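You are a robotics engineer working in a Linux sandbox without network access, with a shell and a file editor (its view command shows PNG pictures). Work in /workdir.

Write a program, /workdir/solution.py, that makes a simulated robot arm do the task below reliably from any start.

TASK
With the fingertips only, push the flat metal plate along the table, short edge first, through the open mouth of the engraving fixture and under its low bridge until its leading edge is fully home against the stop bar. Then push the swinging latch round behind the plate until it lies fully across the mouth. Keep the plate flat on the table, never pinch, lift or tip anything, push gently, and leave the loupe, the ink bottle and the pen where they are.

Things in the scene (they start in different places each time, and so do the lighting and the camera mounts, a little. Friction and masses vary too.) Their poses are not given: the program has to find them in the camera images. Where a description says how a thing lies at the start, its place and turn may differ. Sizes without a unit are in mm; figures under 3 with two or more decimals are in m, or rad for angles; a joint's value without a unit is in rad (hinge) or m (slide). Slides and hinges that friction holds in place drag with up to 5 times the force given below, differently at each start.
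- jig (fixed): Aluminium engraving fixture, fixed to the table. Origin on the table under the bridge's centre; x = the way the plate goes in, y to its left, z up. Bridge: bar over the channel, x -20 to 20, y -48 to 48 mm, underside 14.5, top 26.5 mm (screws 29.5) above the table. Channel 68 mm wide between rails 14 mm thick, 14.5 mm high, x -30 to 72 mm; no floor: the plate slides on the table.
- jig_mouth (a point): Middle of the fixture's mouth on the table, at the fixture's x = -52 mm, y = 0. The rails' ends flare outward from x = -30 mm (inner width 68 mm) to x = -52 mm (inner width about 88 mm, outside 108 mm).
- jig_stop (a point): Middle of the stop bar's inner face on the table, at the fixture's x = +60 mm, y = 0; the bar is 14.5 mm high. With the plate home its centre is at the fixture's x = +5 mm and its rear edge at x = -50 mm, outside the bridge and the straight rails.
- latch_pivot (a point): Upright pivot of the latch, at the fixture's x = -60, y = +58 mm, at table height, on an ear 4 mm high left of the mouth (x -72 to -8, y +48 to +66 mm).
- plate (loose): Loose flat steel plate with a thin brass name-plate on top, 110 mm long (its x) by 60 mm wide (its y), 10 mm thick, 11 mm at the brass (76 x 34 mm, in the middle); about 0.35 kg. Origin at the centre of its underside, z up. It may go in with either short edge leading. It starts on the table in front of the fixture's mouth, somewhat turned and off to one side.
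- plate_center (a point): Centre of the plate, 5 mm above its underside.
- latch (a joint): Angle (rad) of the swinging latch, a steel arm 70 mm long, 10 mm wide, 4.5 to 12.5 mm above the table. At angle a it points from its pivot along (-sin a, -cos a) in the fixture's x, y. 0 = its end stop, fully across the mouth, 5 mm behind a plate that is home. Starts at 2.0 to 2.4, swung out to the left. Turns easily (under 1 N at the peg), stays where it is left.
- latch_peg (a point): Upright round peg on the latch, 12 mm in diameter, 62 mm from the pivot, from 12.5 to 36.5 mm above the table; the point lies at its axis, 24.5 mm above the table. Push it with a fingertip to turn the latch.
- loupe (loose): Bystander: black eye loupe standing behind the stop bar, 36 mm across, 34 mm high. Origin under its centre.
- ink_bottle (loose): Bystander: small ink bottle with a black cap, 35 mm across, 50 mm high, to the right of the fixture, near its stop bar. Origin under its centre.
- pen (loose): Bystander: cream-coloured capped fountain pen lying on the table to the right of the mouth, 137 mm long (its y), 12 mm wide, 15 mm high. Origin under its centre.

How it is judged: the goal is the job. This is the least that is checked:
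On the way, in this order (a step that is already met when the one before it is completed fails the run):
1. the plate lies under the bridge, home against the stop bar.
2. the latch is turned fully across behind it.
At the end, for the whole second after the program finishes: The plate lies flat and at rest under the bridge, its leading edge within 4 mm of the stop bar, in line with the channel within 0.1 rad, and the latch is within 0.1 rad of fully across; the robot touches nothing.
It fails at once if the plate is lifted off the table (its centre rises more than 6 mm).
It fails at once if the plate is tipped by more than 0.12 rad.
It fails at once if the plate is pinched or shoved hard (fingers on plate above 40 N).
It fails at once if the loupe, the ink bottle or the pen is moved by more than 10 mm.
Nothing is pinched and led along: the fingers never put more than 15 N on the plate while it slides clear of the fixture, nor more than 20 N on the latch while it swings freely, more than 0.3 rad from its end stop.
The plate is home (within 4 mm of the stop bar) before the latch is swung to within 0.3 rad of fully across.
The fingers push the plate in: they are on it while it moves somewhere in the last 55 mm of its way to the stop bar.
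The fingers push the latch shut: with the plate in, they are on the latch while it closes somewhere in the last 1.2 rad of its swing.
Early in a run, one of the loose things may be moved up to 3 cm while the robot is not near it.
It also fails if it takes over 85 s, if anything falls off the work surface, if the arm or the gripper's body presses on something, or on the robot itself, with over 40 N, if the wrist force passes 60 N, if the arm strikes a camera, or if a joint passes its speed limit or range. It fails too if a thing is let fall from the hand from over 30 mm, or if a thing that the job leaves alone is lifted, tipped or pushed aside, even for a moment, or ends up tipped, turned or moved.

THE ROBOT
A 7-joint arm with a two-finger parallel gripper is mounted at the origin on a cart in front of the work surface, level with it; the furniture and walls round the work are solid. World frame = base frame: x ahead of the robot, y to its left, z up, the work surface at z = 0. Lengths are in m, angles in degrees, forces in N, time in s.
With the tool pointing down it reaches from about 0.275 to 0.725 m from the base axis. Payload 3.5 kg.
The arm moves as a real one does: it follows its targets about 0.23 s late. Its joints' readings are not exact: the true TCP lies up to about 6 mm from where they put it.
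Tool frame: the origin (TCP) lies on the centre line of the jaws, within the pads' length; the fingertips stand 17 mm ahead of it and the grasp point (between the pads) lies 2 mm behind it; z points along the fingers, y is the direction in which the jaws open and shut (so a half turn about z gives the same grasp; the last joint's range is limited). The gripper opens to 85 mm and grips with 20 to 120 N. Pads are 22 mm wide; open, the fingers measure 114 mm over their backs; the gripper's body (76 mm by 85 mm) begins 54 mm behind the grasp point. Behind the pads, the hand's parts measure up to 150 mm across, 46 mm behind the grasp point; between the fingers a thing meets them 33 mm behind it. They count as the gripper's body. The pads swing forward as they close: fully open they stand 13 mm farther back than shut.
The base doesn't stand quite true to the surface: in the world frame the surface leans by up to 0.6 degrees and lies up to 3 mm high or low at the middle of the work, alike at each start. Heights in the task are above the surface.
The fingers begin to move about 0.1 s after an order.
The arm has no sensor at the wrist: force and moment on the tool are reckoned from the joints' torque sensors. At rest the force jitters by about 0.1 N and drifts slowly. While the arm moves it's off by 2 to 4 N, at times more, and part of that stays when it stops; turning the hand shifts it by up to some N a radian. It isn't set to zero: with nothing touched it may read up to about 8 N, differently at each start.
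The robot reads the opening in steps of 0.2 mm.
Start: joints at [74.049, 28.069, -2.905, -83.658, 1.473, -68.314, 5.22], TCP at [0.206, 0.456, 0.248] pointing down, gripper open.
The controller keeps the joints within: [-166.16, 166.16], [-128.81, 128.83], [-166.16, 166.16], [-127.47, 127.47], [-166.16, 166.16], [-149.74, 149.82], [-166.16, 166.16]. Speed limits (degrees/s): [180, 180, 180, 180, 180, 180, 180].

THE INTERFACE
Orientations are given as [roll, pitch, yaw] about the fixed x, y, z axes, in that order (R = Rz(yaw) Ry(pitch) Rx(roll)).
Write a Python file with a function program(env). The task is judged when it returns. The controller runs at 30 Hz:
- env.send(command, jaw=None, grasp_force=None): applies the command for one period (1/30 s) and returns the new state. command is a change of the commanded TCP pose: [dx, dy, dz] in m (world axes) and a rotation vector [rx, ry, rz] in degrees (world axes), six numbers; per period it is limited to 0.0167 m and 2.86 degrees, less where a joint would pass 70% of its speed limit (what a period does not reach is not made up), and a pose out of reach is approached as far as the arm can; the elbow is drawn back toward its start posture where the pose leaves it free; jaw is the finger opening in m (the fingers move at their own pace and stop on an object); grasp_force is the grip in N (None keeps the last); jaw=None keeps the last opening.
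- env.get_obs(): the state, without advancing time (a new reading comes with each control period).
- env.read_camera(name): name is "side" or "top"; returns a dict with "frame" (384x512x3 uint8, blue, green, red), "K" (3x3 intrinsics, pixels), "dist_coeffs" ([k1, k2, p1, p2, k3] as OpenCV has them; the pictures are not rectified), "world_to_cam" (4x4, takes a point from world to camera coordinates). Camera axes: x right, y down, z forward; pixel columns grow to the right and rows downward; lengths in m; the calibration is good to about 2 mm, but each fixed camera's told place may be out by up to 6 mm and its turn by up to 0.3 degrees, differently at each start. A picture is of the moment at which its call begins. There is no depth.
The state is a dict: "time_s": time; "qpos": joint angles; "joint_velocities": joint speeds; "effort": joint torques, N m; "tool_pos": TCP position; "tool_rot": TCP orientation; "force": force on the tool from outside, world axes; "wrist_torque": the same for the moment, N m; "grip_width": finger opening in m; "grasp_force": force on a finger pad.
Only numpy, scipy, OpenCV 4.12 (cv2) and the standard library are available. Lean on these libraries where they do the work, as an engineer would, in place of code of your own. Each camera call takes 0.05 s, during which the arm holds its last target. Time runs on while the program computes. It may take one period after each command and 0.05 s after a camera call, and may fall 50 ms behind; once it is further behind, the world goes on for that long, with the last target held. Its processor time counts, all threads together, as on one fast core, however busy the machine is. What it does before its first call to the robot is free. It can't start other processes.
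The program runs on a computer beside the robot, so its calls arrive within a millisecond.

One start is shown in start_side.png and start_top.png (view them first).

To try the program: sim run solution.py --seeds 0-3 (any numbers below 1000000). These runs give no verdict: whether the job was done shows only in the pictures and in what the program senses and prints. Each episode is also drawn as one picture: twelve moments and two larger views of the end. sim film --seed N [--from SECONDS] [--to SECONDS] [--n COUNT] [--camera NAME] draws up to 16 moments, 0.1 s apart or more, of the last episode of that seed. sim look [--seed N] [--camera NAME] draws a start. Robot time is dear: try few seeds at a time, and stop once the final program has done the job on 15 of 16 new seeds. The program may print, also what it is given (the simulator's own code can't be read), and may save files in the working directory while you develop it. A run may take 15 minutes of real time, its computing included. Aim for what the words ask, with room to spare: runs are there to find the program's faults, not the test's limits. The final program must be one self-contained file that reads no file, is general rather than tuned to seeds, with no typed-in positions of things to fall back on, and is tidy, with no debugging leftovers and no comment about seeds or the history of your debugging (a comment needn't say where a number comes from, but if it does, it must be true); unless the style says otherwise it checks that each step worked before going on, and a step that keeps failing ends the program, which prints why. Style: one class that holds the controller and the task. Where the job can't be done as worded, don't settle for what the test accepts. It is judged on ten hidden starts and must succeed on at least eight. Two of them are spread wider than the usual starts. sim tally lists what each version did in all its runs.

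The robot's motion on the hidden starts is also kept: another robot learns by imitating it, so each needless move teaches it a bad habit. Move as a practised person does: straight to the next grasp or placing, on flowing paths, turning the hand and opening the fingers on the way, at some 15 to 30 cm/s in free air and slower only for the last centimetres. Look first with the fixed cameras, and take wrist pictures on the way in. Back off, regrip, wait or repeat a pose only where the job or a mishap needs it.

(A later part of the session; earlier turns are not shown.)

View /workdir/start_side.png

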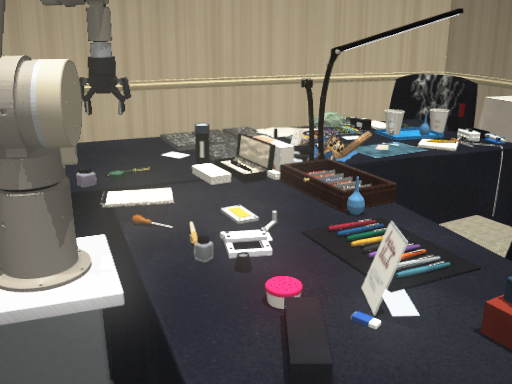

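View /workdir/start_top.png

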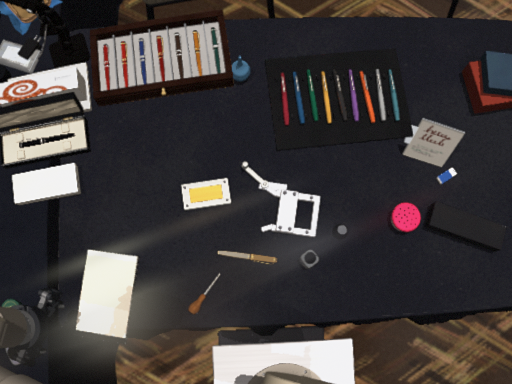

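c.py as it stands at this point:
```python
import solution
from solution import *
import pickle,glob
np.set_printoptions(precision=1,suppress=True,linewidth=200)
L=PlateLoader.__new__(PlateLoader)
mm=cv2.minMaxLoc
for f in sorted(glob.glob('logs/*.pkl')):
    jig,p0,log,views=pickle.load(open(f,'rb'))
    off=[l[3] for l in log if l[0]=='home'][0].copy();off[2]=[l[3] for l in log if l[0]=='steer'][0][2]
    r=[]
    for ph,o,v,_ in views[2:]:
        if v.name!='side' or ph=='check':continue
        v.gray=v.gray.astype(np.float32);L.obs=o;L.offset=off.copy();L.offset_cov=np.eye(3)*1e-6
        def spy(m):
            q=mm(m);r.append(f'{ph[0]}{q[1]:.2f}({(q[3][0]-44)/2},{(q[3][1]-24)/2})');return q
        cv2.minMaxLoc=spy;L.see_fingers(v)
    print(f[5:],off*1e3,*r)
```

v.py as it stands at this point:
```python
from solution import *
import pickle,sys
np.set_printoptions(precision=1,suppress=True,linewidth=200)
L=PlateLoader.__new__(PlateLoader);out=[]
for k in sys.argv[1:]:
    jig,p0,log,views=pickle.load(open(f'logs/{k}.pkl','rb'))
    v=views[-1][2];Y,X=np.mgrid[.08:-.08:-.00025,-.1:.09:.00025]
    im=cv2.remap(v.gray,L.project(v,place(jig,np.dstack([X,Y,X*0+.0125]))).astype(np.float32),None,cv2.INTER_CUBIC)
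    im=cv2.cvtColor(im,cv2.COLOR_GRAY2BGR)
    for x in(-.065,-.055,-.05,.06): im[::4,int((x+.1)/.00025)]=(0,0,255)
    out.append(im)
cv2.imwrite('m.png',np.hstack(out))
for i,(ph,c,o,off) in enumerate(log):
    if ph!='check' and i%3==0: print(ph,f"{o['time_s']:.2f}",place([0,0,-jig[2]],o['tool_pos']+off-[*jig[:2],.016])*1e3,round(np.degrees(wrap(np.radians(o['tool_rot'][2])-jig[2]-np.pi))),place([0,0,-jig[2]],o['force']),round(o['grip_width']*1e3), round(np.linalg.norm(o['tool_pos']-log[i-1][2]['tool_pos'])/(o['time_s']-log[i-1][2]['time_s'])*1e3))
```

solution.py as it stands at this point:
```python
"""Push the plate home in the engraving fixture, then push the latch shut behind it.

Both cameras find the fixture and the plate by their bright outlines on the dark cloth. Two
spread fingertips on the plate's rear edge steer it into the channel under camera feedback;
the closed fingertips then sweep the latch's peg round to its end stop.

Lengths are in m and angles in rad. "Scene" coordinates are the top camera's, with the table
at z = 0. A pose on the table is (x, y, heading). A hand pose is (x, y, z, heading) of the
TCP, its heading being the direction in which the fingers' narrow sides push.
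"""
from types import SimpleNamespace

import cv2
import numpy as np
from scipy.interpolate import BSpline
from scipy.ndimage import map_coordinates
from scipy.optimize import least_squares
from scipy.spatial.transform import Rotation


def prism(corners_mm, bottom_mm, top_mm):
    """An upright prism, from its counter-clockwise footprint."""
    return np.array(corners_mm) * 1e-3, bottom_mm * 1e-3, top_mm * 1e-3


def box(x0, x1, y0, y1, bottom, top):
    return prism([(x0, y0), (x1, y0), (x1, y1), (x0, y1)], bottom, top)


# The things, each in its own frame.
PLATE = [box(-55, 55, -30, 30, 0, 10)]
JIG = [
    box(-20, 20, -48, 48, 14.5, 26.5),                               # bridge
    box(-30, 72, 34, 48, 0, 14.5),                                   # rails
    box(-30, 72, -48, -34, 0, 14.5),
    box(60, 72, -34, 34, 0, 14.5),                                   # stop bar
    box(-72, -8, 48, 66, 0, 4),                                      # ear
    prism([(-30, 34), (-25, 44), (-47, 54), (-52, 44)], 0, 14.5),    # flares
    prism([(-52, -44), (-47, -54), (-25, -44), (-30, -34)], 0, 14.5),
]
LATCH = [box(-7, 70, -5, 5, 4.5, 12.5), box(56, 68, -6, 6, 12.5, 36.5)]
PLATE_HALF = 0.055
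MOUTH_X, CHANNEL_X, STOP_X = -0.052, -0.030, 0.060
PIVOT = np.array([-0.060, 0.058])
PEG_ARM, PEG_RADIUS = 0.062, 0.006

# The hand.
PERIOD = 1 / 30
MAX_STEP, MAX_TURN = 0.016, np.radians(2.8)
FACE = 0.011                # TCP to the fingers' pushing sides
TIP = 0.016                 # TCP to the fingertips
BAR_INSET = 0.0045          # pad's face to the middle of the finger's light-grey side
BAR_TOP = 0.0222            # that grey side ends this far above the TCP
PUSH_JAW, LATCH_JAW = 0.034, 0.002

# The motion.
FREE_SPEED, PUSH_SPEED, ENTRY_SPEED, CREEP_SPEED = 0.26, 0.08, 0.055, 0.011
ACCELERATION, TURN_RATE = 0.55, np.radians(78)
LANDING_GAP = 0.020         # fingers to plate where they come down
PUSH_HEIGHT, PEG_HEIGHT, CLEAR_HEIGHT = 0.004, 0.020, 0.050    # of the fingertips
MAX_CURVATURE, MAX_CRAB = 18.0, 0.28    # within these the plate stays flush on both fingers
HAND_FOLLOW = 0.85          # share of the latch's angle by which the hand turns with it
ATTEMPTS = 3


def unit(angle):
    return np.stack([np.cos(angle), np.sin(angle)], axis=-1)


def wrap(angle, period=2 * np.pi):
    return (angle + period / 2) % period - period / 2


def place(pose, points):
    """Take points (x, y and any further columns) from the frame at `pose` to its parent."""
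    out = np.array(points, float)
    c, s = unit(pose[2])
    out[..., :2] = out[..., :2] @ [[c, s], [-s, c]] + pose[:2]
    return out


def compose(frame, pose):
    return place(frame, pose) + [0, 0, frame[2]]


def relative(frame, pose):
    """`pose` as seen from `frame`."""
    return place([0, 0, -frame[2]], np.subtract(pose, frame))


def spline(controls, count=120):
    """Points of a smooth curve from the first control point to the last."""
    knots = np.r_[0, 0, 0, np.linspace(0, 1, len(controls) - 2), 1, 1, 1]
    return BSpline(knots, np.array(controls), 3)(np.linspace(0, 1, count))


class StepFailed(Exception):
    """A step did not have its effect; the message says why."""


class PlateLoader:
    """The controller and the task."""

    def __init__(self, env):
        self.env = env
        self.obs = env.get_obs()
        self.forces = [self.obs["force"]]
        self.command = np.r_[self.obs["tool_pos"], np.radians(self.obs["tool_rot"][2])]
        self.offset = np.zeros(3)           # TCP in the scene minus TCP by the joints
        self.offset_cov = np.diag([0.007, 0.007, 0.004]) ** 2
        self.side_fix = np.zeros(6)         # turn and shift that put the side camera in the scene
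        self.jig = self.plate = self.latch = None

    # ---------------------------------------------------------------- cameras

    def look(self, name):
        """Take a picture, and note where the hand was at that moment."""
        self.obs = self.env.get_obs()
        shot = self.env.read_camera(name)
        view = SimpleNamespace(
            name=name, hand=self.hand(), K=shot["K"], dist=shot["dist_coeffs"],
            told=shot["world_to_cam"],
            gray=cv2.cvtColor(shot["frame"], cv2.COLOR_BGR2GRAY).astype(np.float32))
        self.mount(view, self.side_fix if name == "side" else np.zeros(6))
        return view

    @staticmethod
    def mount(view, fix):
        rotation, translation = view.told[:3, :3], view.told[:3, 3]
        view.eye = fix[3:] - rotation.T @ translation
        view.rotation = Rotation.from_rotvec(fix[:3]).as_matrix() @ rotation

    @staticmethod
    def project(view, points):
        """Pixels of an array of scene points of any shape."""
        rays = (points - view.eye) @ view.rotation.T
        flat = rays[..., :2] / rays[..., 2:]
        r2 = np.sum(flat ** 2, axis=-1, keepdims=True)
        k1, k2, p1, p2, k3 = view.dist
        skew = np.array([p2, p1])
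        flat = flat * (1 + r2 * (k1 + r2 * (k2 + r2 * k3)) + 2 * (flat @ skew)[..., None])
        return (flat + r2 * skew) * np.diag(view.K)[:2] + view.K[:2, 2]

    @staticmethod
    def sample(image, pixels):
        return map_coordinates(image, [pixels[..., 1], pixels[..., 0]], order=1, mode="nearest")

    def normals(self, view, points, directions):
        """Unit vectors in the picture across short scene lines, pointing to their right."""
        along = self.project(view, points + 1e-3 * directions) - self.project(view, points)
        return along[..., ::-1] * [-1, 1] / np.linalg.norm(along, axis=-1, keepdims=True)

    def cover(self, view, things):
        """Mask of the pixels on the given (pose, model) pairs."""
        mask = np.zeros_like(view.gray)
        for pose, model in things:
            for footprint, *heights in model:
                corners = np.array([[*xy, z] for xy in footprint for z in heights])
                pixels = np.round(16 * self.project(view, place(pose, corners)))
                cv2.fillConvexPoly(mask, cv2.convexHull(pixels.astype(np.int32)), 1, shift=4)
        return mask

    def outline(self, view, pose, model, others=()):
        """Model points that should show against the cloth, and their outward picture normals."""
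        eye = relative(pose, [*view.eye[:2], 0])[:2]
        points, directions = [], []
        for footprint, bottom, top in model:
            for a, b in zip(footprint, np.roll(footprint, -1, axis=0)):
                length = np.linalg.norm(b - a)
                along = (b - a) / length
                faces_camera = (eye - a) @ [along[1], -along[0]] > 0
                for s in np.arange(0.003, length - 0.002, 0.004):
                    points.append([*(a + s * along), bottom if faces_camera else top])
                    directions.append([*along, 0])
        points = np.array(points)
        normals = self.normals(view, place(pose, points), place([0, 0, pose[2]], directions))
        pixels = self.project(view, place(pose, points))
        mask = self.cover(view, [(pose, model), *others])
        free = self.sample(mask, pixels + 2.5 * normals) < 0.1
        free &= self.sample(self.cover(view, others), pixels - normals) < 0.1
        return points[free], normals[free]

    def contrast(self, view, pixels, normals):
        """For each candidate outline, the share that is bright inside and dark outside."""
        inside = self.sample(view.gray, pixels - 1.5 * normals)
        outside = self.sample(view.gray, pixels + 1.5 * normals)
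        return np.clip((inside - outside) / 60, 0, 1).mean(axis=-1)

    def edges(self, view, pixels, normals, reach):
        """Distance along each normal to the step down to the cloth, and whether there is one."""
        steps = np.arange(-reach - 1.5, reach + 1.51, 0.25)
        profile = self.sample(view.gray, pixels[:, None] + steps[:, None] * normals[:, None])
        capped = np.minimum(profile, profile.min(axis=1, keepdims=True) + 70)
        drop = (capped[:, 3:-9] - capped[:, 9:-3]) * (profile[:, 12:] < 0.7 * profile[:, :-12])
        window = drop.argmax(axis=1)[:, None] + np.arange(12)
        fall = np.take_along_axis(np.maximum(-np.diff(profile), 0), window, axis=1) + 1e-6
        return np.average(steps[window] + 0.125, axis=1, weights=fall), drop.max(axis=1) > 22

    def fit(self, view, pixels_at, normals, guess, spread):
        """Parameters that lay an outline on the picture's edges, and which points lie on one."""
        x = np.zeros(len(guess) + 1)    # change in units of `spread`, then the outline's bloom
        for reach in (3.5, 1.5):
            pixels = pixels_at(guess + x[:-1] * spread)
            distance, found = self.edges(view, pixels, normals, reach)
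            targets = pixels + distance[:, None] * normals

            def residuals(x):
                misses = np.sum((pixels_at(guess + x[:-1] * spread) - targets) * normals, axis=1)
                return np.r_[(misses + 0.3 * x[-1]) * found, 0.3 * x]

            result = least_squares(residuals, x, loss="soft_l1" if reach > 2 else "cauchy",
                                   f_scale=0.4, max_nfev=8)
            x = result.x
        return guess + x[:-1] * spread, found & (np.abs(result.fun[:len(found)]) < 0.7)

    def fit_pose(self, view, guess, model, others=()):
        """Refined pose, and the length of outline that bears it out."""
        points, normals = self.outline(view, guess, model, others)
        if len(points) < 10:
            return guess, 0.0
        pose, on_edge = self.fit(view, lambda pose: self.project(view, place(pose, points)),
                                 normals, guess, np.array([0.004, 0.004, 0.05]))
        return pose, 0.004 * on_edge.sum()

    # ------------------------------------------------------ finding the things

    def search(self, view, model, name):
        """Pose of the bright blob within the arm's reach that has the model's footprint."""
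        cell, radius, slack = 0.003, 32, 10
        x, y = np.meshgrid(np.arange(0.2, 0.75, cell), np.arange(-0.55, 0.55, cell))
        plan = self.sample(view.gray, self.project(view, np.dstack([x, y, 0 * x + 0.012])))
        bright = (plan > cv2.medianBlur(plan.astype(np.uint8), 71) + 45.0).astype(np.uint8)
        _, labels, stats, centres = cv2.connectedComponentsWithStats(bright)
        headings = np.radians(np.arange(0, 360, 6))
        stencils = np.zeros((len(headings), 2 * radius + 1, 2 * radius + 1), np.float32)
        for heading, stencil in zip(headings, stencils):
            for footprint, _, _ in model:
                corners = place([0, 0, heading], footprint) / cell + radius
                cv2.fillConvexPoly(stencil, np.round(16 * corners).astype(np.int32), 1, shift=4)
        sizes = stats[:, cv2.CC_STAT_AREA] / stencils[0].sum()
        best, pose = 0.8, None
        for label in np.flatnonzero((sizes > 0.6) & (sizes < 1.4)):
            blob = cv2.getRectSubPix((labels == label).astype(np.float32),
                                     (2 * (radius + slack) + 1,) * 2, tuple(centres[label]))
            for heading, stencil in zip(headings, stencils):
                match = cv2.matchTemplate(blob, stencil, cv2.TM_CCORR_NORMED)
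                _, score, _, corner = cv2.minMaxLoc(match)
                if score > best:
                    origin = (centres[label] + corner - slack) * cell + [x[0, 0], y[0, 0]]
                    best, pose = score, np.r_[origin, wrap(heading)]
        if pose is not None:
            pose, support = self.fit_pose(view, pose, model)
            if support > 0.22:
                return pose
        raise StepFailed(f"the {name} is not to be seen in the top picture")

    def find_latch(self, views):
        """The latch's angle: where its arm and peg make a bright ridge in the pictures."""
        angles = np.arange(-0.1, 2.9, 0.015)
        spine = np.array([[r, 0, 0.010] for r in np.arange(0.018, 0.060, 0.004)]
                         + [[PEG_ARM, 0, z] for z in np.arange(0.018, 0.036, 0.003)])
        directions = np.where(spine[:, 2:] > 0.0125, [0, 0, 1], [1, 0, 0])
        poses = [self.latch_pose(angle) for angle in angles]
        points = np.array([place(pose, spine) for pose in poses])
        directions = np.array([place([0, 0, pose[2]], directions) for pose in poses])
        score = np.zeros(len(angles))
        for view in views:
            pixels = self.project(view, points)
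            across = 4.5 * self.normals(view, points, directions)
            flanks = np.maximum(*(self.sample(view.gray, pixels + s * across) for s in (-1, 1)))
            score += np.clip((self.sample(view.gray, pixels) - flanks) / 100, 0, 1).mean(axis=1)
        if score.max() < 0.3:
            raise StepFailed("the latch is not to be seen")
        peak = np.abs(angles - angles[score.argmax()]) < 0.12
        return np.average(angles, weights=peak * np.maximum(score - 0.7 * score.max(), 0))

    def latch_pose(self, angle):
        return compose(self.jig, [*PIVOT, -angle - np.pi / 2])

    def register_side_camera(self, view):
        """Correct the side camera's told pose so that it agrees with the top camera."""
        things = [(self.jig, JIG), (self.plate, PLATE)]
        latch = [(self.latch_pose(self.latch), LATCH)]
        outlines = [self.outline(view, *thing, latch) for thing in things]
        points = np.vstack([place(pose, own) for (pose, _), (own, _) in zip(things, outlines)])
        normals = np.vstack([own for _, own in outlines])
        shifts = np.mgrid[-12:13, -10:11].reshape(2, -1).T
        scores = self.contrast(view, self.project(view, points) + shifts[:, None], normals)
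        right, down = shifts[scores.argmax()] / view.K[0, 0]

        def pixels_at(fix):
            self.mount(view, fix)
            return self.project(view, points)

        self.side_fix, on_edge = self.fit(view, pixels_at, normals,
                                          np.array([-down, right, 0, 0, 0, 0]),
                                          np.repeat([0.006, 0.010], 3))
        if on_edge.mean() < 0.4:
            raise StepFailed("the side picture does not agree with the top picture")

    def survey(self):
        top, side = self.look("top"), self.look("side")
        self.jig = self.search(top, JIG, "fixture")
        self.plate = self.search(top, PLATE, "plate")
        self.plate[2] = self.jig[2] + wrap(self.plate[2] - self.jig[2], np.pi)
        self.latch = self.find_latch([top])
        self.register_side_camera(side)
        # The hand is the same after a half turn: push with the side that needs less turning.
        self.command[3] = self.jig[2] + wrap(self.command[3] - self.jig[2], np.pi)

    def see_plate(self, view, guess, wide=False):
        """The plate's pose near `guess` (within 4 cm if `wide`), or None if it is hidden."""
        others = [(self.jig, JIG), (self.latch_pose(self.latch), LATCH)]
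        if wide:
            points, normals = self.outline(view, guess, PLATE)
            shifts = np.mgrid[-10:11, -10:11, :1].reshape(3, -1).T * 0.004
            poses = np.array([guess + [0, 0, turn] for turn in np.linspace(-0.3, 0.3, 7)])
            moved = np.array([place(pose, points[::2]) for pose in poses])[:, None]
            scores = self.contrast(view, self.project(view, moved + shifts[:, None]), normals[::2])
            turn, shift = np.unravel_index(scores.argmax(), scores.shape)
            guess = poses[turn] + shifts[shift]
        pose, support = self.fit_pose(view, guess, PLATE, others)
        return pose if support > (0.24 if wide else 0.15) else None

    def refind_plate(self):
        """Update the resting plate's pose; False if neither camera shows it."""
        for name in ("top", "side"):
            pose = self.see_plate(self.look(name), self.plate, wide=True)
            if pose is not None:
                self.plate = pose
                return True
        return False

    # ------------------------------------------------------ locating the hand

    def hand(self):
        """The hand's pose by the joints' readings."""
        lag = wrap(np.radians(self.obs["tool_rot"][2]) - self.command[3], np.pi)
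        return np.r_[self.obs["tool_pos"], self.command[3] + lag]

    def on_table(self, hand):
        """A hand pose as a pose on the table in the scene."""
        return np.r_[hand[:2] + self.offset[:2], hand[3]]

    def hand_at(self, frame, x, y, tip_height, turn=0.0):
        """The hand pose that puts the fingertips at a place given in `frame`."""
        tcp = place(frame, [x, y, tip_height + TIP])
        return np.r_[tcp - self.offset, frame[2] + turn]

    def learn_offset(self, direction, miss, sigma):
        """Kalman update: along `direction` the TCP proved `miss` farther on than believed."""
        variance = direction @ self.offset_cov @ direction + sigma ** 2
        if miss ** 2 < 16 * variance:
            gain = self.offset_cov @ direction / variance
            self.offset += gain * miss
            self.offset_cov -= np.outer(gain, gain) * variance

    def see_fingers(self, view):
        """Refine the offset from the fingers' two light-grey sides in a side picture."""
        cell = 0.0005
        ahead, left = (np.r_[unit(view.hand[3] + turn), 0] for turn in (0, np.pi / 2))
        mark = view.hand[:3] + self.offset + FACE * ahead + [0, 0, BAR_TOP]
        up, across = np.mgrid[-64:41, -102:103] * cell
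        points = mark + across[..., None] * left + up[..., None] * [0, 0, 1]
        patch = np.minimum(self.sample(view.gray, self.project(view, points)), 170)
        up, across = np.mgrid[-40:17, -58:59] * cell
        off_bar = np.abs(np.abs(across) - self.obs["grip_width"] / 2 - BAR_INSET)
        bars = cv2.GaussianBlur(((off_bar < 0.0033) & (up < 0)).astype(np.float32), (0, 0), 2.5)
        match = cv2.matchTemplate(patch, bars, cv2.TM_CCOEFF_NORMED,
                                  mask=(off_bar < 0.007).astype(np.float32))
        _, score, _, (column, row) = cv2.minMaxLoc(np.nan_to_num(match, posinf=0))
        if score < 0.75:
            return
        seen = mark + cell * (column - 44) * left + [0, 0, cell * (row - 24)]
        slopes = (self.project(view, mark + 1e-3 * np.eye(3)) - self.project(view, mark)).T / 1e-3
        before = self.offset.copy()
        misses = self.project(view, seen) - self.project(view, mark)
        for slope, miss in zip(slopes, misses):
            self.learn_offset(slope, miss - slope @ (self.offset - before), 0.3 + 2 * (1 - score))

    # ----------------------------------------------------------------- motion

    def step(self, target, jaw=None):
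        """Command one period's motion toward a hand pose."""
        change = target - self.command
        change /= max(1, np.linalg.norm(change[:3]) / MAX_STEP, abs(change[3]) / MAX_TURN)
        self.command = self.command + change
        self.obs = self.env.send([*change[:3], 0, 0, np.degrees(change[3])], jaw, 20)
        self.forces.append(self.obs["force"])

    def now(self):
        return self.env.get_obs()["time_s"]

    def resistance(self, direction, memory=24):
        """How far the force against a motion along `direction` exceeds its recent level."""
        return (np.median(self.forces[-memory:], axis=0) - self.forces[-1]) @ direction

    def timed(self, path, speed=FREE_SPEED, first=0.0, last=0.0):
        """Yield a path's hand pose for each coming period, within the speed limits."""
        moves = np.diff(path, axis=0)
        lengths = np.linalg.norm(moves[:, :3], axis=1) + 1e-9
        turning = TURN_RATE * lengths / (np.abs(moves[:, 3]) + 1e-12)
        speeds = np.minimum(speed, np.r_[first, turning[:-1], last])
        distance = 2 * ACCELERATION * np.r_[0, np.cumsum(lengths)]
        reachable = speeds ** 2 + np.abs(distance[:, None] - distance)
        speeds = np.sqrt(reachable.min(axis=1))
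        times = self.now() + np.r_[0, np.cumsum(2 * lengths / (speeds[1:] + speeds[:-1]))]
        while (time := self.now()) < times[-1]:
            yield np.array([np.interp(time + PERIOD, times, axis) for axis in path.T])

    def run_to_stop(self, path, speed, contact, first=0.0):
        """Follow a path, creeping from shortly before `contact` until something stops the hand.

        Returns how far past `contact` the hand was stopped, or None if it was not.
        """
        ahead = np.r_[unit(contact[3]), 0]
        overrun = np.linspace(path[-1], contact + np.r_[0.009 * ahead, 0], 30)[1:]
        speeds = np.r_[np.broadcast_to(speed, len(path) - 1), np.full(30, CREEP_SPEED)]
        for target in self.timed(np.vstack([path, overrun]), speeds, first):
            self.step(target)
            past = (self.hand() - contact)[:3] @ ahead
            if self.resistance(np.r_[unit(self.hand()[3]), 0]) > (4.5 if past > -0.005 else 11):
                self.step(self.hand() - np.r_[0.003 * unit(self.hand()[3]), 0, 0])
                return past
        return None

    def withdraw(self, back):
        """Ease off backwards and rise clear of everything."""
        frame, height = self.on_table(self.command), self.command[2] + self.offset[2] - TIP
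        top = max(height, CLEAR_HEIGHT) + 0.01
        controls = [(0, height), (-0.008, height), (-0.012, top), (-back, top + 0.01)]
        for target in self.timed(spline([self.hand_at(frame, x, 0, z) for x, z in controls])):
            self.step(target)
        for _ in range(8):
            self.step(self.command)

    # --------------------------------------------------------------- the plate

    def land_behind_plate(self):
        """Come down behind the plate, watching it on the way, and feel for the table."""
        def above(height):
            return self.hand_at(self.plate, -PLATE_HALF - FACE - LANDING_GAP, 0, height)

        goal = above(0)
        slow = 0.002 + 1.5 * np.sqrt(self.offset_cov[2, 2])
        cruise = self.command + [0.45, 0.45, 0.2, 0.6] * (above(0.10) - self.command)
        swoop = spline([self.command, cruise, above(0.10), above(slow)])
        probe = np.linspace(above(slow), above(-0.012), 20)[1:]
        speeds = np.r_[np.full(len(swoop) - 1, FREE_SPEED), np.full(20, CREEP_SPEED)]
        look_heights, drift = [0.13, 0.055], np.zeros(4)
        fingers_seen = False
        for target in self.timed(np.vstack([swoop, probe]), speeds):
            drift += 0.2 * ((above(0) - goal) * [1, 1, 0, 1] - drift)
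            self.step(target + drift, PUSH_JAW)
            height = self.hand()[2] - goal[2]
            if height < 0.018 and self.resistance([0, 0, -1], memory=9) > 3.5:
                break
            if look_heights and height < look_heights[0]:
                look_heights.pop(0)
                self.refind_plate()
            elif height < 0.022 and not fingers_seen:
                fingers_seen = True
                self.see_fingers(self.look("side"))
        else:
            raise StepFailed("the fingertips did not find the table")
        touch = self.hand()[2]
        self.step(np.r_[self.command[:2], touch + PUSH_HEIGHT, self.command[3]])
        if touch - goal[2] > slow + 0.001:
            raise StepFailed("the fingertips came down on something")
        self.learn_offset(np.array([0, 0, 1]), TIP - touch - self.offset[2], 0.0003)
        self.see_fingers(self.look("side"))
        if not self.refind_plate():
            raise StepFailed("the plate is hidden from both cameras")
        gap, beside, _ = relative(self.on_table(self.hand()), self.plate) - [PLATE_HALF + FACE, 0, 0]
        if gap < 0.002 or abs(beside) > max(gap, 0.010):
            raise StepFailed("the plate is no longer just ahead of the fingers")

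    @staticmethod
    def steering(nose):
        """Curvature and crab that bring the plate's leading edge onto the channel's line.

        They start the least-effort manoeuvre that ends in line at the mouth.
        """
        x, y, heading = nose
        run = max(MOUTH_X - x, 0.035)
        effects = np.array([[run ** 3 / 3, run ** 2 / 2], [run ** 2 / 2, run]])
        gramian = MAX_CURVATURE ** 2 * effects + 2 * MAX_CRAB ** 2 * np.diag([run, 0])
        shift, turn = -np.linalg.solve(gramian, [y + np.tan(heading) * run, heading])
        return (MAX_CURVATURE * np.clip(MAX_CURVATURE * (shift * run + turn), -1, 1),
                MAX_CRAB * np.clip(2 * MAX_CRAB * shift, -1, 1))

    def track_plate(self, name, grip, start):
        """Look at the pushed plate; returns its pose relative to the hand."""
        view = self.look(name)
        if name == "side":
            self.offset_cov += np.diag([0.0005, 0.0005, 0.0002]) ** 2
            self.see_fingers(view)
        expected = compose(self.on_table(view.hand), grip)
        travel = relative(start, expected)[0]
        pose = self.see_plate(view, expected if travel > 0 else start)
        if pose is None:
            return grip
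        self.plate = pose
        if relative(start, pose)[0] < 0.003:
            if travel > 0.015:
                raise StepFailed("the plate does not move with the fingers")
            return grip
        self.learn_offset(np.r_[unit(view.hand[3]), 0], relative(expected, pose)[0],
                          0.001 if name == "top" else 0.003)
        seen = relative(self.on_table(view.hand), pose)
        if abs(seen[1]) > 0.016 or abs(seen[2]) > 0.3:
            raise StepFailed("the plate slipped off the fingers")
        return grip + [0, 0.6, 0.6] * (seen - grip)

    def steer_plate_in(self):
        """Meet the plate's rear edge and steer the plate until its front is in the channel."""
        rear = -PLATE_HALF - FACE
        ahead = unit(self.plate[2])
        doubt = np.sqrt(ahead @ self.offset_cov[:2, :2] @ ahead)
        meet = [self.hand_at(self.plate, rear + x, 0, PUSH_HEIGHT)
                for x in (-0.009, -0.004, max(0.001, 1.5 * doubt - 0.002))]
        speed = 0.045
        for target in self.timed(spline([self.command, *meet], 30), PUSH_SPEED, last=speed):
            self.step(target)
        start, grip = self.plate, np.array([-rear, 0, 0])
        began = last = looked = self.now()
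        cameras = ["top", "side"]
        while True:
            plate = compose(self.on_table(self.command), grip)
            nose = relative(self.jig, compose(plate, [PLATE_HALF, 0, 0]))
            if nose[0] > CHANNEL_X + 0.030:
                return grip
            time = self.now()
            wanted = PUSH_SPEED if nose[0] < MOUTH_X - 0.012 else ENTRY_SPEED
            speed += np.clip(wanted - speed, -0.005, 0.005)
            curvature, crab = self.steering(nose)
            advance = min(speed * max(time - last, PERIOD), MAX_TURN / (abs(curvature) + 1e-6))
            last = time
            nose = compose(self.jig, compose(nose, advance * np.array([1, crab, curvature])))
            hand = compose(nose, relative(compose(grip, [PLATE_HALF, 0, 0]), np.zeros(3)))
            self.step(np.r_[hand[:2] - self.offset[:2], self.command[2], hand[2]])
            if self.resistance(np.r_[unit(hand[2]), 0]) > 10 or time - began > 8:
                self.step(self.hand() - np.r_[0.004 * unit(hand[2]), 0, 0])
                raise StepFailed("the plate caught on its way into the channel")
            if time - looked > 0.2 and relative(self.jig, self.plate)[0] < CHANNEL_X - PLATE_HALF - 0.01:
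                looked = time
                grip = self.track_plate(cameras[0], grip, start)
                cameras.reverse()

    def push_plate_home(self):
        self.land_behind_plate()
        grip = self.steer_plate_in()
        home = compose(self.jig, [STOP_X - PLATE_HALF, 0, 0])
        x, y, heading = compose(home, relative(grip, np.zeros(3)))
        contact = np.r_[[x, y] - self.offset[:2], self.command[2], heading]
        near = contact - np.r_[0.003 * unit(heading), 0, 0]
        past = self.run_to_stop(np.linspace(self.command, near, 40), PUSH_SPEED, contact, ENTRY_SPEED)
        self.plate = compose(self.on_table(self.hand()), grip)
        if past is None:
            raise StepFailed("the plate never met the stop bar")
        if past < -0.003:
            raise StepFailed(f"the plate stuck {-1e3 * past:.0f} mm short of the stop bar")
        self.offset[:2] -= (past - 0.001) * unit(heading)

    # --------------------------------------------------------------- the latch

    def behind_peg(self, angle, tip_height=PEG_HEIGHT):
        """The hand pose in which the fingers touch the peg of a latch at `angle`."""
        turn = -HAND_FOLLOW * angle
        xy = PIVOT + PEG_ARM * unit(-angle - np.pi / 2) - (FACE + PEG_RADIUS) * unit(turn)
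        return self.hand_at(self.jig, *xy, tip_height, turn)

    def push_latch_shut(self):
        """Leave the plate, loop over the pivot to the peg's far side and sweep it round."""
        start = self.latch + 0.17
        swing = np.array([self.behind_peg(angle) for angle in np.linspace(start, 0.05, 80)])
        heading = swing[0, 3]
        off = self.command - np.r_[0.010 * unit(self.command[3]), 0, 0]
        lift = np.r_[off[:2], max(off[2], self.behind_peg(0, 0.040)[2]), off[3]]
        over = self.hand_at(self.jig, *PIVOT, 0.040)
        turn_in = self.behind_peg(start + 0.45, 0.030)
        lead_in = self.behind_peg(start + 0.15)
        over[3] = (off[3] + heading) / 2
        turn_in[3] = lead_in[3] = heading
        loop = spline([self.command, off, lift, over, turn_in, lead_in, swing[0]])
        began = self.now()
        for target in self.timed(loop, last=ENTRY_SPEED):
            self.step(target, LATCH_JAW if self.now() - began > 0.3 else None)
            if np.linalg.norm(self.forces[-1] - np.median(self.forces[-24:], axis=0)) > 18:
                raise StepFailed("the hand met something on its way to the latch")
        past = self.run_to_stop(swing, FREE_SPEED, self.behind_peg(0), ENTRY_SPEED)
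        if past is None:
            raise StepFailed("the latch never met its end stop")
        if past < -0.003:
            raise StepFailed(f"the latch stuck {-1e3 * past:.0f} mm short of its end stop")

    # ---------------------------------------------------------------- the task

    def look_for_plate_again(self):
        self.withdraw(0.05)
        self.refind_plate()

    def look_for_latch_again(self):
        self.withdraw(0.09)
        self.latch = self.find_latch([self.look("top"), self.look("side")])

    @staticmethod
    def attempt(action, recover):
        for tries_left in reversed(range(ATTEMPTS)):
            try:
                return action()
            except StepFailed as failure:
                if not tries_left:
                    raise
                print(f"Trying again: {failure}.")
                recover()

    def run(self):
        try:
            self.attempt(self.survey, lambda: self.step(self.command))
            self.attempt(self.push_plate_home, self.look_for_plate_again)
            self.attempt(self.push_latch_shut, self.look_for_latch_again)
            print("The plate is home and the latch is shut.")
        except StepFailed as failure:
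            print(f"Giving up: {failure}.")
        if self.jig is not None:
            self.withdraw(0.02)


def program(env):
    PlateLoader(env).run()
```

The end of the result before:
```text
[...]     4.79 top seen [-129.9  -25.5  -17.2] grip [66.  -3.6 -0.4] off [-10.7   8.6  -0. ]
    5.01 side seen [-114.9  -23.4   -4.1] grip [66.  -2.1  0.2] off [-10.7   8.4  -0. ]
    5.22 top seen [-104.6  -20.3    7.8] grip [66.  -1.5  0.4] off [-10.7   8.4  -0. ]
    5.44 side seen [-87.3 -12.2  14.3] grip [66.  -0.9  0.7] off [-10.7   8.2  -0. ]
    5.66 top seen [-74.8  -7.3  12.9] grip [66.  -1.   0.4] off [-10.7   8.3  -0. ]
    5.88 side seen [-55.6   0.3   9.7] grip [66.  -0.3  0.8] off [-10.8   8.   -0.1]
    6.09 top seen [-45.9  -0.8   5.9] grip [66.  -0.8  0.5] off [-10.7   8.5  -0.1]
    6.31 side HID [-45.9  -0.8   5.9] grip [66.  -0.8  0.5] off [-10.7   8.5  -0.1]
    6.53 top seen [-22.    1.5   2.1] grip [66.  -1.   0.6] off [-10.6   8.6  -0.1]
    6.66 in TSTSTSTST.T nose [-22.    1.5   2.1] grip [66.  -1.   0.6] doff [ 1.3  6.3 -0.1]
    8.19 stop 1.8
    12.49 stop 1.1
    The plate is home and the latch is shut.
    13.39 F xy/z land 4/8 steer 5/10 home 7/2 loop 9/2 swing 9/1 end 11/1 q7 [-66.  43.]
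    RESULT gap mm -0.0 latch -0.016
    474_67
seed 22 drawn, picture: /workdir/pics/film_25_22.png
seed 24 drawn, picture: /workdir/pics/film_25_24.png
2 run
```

```bash
cd /workdir; python3 - <<'E'
s=open('solution.py').read()
def rep(a,b):
    global s
    assert a in s,a
    s=s.replace(a,b)
i=s.index("    def search(");j=s.index("    def find_latch(")
s=s[:i]+'''    def search(self, view, model, name):
        """Pose within the arm's reach at which the model's footprint is bright with a dark rim."""
        cell, radius = 0.003, 34
        x, y = np.meshgrid(np.arange(0.2, 0.75, cell), np.arange(-0.55, 0.55, cell))
        plan = self.sample(view.gray, self.project(view, np.dstack([x, y, 0 * x + 0.012])))
        bright = (plan > cv2.medianBlur(plan.astype(np.uint8), 71) + 45.0).astype(np.float32)
        best, pose = -1.0, None
        for heading in np.radians(np.arange(-180, 180, 6)):
            inside = np.zeros((2 * radius + 1, 2 * radius + 1), np.float32)
            for footprint, _, _ in model:
                corners = place([0, 0, heading], footprint) / cell + radius
                cv2.fillConvexPoly(inside, np.round(16 * corners).astype(np.int32), 1, shift=4)
            rim = cv2.dilate(inside, np.ones((5, 5))) - inside
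            match = cv2.filter2D(bright, -1, inside / inside.sum() - rim / rim.sum())
            _, score, _, (column, row) = cv2.minMaxLoc(match)
            if score > best:
                best, pose = score, np.array([x[row, column], y[row, column], heading])
        pose, support = self.fit_pose(view, pose, model)
        if best < 0.6 or support < 0.22:
            raise StepFailed(f"the {name} is not to be seen in the top picture")
        return pose

'''+s[j:]
rep('''"""The latch's angle: where its arm and peg make a bright ridge in the pictures."""''','''"""The angle at which the latch's arm and peg make a bright ridge, or None if hidden."""''')
rep('''            raise StepFailed("the latch is not to be seen")
        peak''','''            return None
        peak''')
rep('''        self.latch = self.find_latch([top])
''','''        self.latch = self.find_latch([top])
        if self.latch is None:
            raise StepFailed("the latch is not to be seen in the top picture")
''')
rep("np.diag([0.007, 0.007, 0.004]) ** 2","np.diag(OFFSET_SPREAD) ** 2")
rep("PUSH_JAW, LATCH_JAW","OFFSET_SPREAD = (0.007, 0.007, 0.004)   # how far the joints and the cameras may disagree\nPUSH_JAW, LATCH_JAW")
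rep("ATTEMPTS = 3","SHORTFALL = 0.002           # a push that is stopped earlier than this has not arrived\nATTEMPTS = 3")
s=s.replace("past < -0.003","past < -SHORTFALL")
rep('''        self.offset[:2] -= (past - 0.001) * unit(heading)
''','''        self.offset[:2] -= (past - 0.001) * unit(heading)   # the arm gives a little on contact
        seen = self.find_latch([self.look("side")])
        if seen is not None:
            self.latch = max(self.latch, seen)              # the plate may have brushed it open
''')
rep('''        self.withdraw(0.05)
''','''        self.withdraw(0.05)
        self.offset_cov = np.diag(OFFSET_SPREAD) ** 2
''')
rep('''        self.latch = self.find_latch([self.look("top"), self.look("side")])
''','''        self.latch = self.find_latch([self.look("top"), self.look("side")])
        if self.latch is None:
            raise StepFailed("the latch is hidden from both cameras")
''')
rep('''        if self.jig is not None:
            self.withdraw(0.02)''','''        if self.hand()[2] < TIP + CLEAR_HEIGHT:
            self.withdraw(0.02)''')
rep('''        gap, beside, _ = relative(self.on_table(self.hand()), self.plate) - [PLATE_HALF + FACE, 0, 0]
''','''        ahead, beside, _ = relative(self.on_table(self.hand()), self.plate)
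        gap = ahead - PLATE_HALF - FACE
''')
rep('''            if time - looked > 0.2 and relative(self.jig, self.plate)[0] < CHANNEL_X - PLATE_HALF - 0.01:
''','''            in_the_open = relative(self.jig, self.plate)[0] + PLATE_HALF < CHANNEL_X - 0.010
            if in_the_open and time - looked > 0.2:
''')
rep('''        past = self.run_to_stop(np.linspace(self.command, near, 40), PUSH_SPEED, contact, ENTRY_SPEED)
''','''        slide = np.linspace(self.command, near, 40)
        past = self.run_to_stop(slide, PUSH_SPEED, contact, ENTRY_SPEED)
''')
open('solution.py','w').write(s)
E
sed -i 's/^L=PlateLoader.__new__/L=PlateLoader.__new__/' c.py
cp solution.py sol_dbg.py; sed -i 's/        if best < 0.6 or/        print(round(best,2),round(support,2),end=" ")\n&/' sol_dbg.py; sed 's/from solution/from sol_dbg/' t.py > t2.py; OMP_NUM_THREADS=1 python3 t2.py | cut -c1-75 | head -14
cat > f.py <<'E'
import pickle,glob,numpy as np
from solution import unit
for f in sorted(glob.glob('logs/*.pkl')):
    jig,p0,log,views=pickle.load(open(f,'rb'))
    F=np.array([l[2]['force'] for l in log]);ph=np.array([l[0] for l in log]);z=np.array([l[2]['tool_pos'][2] for l in log]);r={}
    for p in('land','steer','home','swing'):
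        I=np.flatnonzero(ph==p)
        if p=='land': I=[i for i in I[:-4] if z[i]<.036];v=[F[i,2]-np.median(F[i-8:i+1,2]) for i in I]
        else:
            I=I[:-8];v=[(np.median(F[i-23:i+1],axis=0)-F[i])[:2]@unit(log[i][1][3]) for i in I]
        r[p]=(round(max(v),1).item(),round(max(v[-12:]),1).item())
    I=np.flatnonzero(ph=='steer')[15:];J=np.r_[I,np.flatnonzero(ph=='home')[:-8]]
    print(f,r,'fz range',np.ptp(F[J,2]).round(1),'z',(z[J].min()*1e3).round(1),(z[J].max()*1e3).round(1))
E
python3 f.py
```

```text
0.79 0.71 0.93 0.33 0.45 0.026 [-217.4   -6.6   -3.1] 2.23 2.22 [-0.3  0.2 
0.81 0.67 0.88 0.33 0.45 0.026 [-198.1   16.     7.9] 2.21 2.2 [-0.3 -0.2  
0.79 0.71 0.89 0.33 0.45 0.025 [-227.    -6.4  -11.7] 2.28 2.28 [ -0.6   0.
0.77 0.66 0.9 0.33 0.45 0.024 [-204.8   -8.2  -11.4] 2.36 2.35 [ -0.   -0.5
0.84 0.66 0.9 0.33 0.45 0.026 [-226.9   -8.1  -15.8] 2.02 2.03 [  0.1  -0.6
0.77 0.66 0.96 0.33 0.47 0.028 [-206.8    8.   -15.5] 2.1 2.11 [ 0.1 -0.2 -
0.81 0.68 0.9 0.33 0.46 0.025 [-191.2    3.1   -5.9] 2.28 2.26 [ -0.2   0.5
0.86 0.67 0.96 0.33 0.45 0.028 [-217.9   13.9   11.5] 2.31 2.29 [ -0.2   0.
0.89 0.67 0.88 0.33 0.45 0.025 [-201.5   15.8   14.3] 2.03 2.01 [ 0.  -0.4 
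0.84 0.69 0.84 0.33 0.44 0.025 [-196.1   -8.1   -4.3] 2.07 2.03 [-0.3  0.3 
0.79 0.65 0.9 0.33 0.44 0.025 [-209.4  -19.4   11.8] 2.17 2.16 [-0.1 -0.2  
0.8 0.68 0.95 0.33 0.45 0.028 [-223.8   16.4  -12.8] 2.37 2.36 [ -0.2  -0.2
0.83 0.66 0.89 0.33 0.44 0.025 [-215.9  -14.8  -13.2] 2.36 2.37 [ -0.3  -0.
0.86 0.67 0.95 0.33 0.43 0.025 [-227.4   17.2  -17. ] 2.36 2.36 [-0.3 -0.1 
logs/438_-90.pkl {'land': (0.7, 0.5), 'steer': (3.2, 1.1), 'home': (1.9, 0.8), 'swing': (2.9, 0.0)} fz range 4.0 z 20.5 21.4
logs/467_20.pkl {'land': (1.0, 1.0), 'steer': (2.1, 0.7), 'home': (1.4, 0.0), 'swing': (3.1, 0.3)} fz range 4.1 z 20.7 21.3
logs/470_-9.pkl {'land': (1.0, 1.0), 'steer': (2.6, 1.1), 'home': (1.0, -0.1), 'swing': (4.5, -0.4)} fz range 4.4 z 19.2 21.4
logs/474_67.pkl {'land': (0.3, 0.3), 'steer': (1.7, 1.3), 'home': (1.5, 0.5), 'swing': (3.5, -0.2)} fz range 4.4 z 19.2 21.6
logs/489_-89.pkl {'land': (0.6, 0.6), 'steer': (2.2, 1.1), 'home': (1.5, 0.5), 'swing': (2.2, 0.8)} fz range 3.8 z 20.8 21.0
logs/495_-29.pkl {'land': (7.8, 7.8), 'steer': (19.3, 1.2), 'home': (1.0, 1.0), 'swing': (2.6, -0.7)} fz range 13.6 z 17.1 86.3
logs/525_16.pkl {'land': (1.2, 0.4), 'steer': (2.6, 2.4), 'home': (1.4, 0.7), 'swing': (3.3, 1.0)} fz range 4.8 z 19.5 21.7
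logs/546_69.pkl {'land': (1.0, 0.8), 'steer': (4.0, 2.0), 'home': (1.3, 0.6), 'swing': (5.6, 2.9)} fz range 3.4 z 20.1 21.0
```

```bash
cd /workdir; sed -i 's/cell, radius = 0.003, 34/cell, radius = 0.004, 25/; s/np.uint8), 71)/np.uint8), 55)/' solution.py
cp solution.py sol_dbg.py; sed -i 's/        if best < 0.6 or/        print(round(best,2),round(support,2),end=" ")\n&/' sol_dbg.py; OMP_NUM_THREADS=1 python3 t2.py | cut -c1-75 | head -14
python3 - <<'E'
import pickle,numpy as np
from solution import *
np.set_printoptions(precision=1,suppress=True,linewidth=200)
jig,p0,log,views=pickle.load(open('logs/546_69.pkl','rb'))
for ph,c,o,off in [l for l in log if l[0]=='swing'][::2]:
    print(f"{o['time_s']:.2f}",place([0,0,-jig[2]],o['tool_pos']+off-[*jig[:2],.016])*1e3,place([0,0,-c[3]],o['force']),o['force'])
E
```

```text
0.85 0.7 0.95 0.33 0.31 0.026 [-217.4   -6.5   -3.1] 2.23 2.22 [-0.3  0.2  
0.84 0.64 0.89 0.33 0.30 0.027 [-198.1   16.     7.9] 2.21 2.2 [-0.3 -0.2  
0.81 0.72 0.92 0.33 0.31 0.025 [-227.    -6.5  -11.7] 2.28 2.28 [ -0.6   0.
0.82 0.66 0.9 0.33 0.30 0.025 [-204.8   -8.2  -11.4] 2.36 2.35 [ -0.   -0.5
0.84 0.65 0.92 0.33 0.32 0.024 [-226.9   -8.2  -15.8] 2.02 2.03 [  0.1  -0.
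0.82 0.67 0.97 0.33 0.30 0.027 [-206.8    7.9  -15.5] 2.1 2.11 [ 0.1 -0.2 -
0.81 0.68 0.9 0.33 0.30 0.025 [-191.2    3.    -5.8] 2.28 2.26 [ -0.2   0.5
0.86 0.66 0.94 0.33 0.30 0.025 [-217.9   14.    11.5] 2.31 2.29 [ -0.2   0.
0.88 0.68 0.91 0.33 0.31 0.025 [-201.5   15.9   14.3] 2.03 2.01 [ 0.  -0.4 
0.86 0.67 0.92 0.33 0.30 0.029 [-196.2   -8.1   -4.3] 2.07 2.03 [-0.3  0.3 
0.83 0.66 0.94 0.33 0.29 0.024 [-209.4  -19.3   11.8] 2.17 2.16 [-0.2 -0.2 
0.83 0.69 0.92 0.33 0.29 0.025 [-223.7   16.4  -12.8] 2.37 2.37 [ -0.2  -0.
0.84 0.66 0.91 0.33 0.30 0.026 [-215.9  -14.8  -13.2] 2.36 2.37 [ -0.3  -0.
0.86 0.68 0.95 0.33 0.30 0.025 [-227.3   17.3  -17. ] 2.36 2.36 [-0.3 -0.1 
10.00 [-75.7 120.7  23.7] [ 4.5 10.5 -1.7] [-10.4  -4.7  -1.7]
10.07 [-80.8 121.   21.1] [ 5.1  8.8 -1.3] [-9.4 -3.9 -1.3]
10.13 [-85.4 120.4  19.8] [ 6.2  9.4 -0.5] [-10.3  -4.6  -0.5]
10.20 [-90.  119.3  19.5] [6.4 8.6 0.9] [-9.6 -4.7  0.9]
10.27 [-95.3 116.2  18.8] [ 6.7  8.8 -1.2] [-9.5 -5.6 -1.2]
10.33 [-100.8  112.5   18.7] [ 6.5  9.1 -0.8] [-8.8 -6.8 -0.8]
10.40 [-105.6  108.    18.7] [ 7.5  6.3 -2. ] [-8.7 -4.6 -2. ]
10.47 [-110.3  102.9   18.8] [ 6.2  5.3 -1.4] [-6.8 -4.5 -1.4]
10.53 [-114.5   97.3   18.9] [ 8.1  5.9 -0.3] [-8.3 -5.7 -0.3]
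10.60 [-118.1   91.3   19. ] [ 7.9  3.9 -0.9] [-7.6 -4.4 -0.9]
10.67 [-121.    84.9   19.1] [ 6.9  1.9 -0.7] [-6.5 -2.9 -0.7]
10.73 [-123.3   78.3   19.3] [ 7.5  1.8 -1.6] [-6.8 -3.6 -1.6]
10.80 [-124.8   71.5   19.4] [ 5.8  1.5 -2.4] [-5.  -3.3 -2.4]
10.87 [-125.6   64.6   19.5] [ 4.5  1.1 -0.4] [-3.7 -2.9 -0.4]
10.93 [-125.6   57.7   19.7] [ 3.8 -1.9 -1.5] [-4.3 -0.2 -1.5]
11.00 [-124.9   50.9   19.8] [ 3.1 -0.8 -0.6] [-3.  -1.1 -0.6]
11.07 [-123.6   43.9   19.9] [ 4.4 -0.5 -1. ] [-3.7 -2.4 -1. ]
11.13 [-122.    37.2   20.1] [ 3.4 -2.5 -1.1] [-4.2 -0.7 -1.1]
11.20 [-119.3   30.8   20.2] [ 1.8 -2.8 -0.8] [-3.3  0.4 -0.8]
11.27 [-116.    24.9   20.2] [ 0.7 -5.7  0.5] [-5.1  2.7  0.5]
11.33 [-111.9   19.4   20.4] [ 0.3 -4.5 -1.1] [-4.1  1.9 -1.1]
11.40 [-107.2   14.5   20.5] [-1.7 -5.3 -0.3] [-4.1  3.7 -0.3]
11.47 [-102.    10.1   20.6] [-2.6 -4.7 -1.1] [-3.6  4.  -1.1]
11.53 [-96.4   6.3  20.7] [-3.3 -5.4 -0.4] [-4.2  4.8 -0.4]
11.60 [-90.8   3.3  20.9] [-2.8 -5.6 -1.1] [-4.5  4.3 -1.1]
11.67 [-86.1   1.2  21. ] [-2.5 -5.4 -1.6] [-4.4  3.9 -1.6]
11.73 [-83.   -0.   21.2] [-3.4 -6.  -1.7] [-4.8  5.  -1.7]
11.80 [-81.1  -0.7  21.2] [-3.4 -4.9 -0.6] [-3.8  4.7 -0.6]
11.87 [-80.3  -1.1  21.2] [-4.1 -5.3  0.4] [-4.   5.4  0.4]
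11.93 [-80.   -1.4  21. ] [-4.  -5.7  0.8] [-4.4  5.5  0.8]
12.00 [-79.   -1.8  20.7] [-3.8 -5.6  0.7] [-4.4  5.2  0.7]
12.07 [-77.2  -1.9  20.5] [-4.3 -5.9  0.4] [-4.5  5.8  0.4]
12.13 [-76.1  -2.   20.4] [-6.8 -7.   1. ] [-4.9  8.5  1. ]
12.20 [-76.   -2.   20.4] [-8.2 -7.4  0.7] [-4.9  9.9  0.7]
12.27 [-75.9  -2.   20.5] [-10.1  -7.6  -0.3] [-4.5 11.8 -0.3]
```

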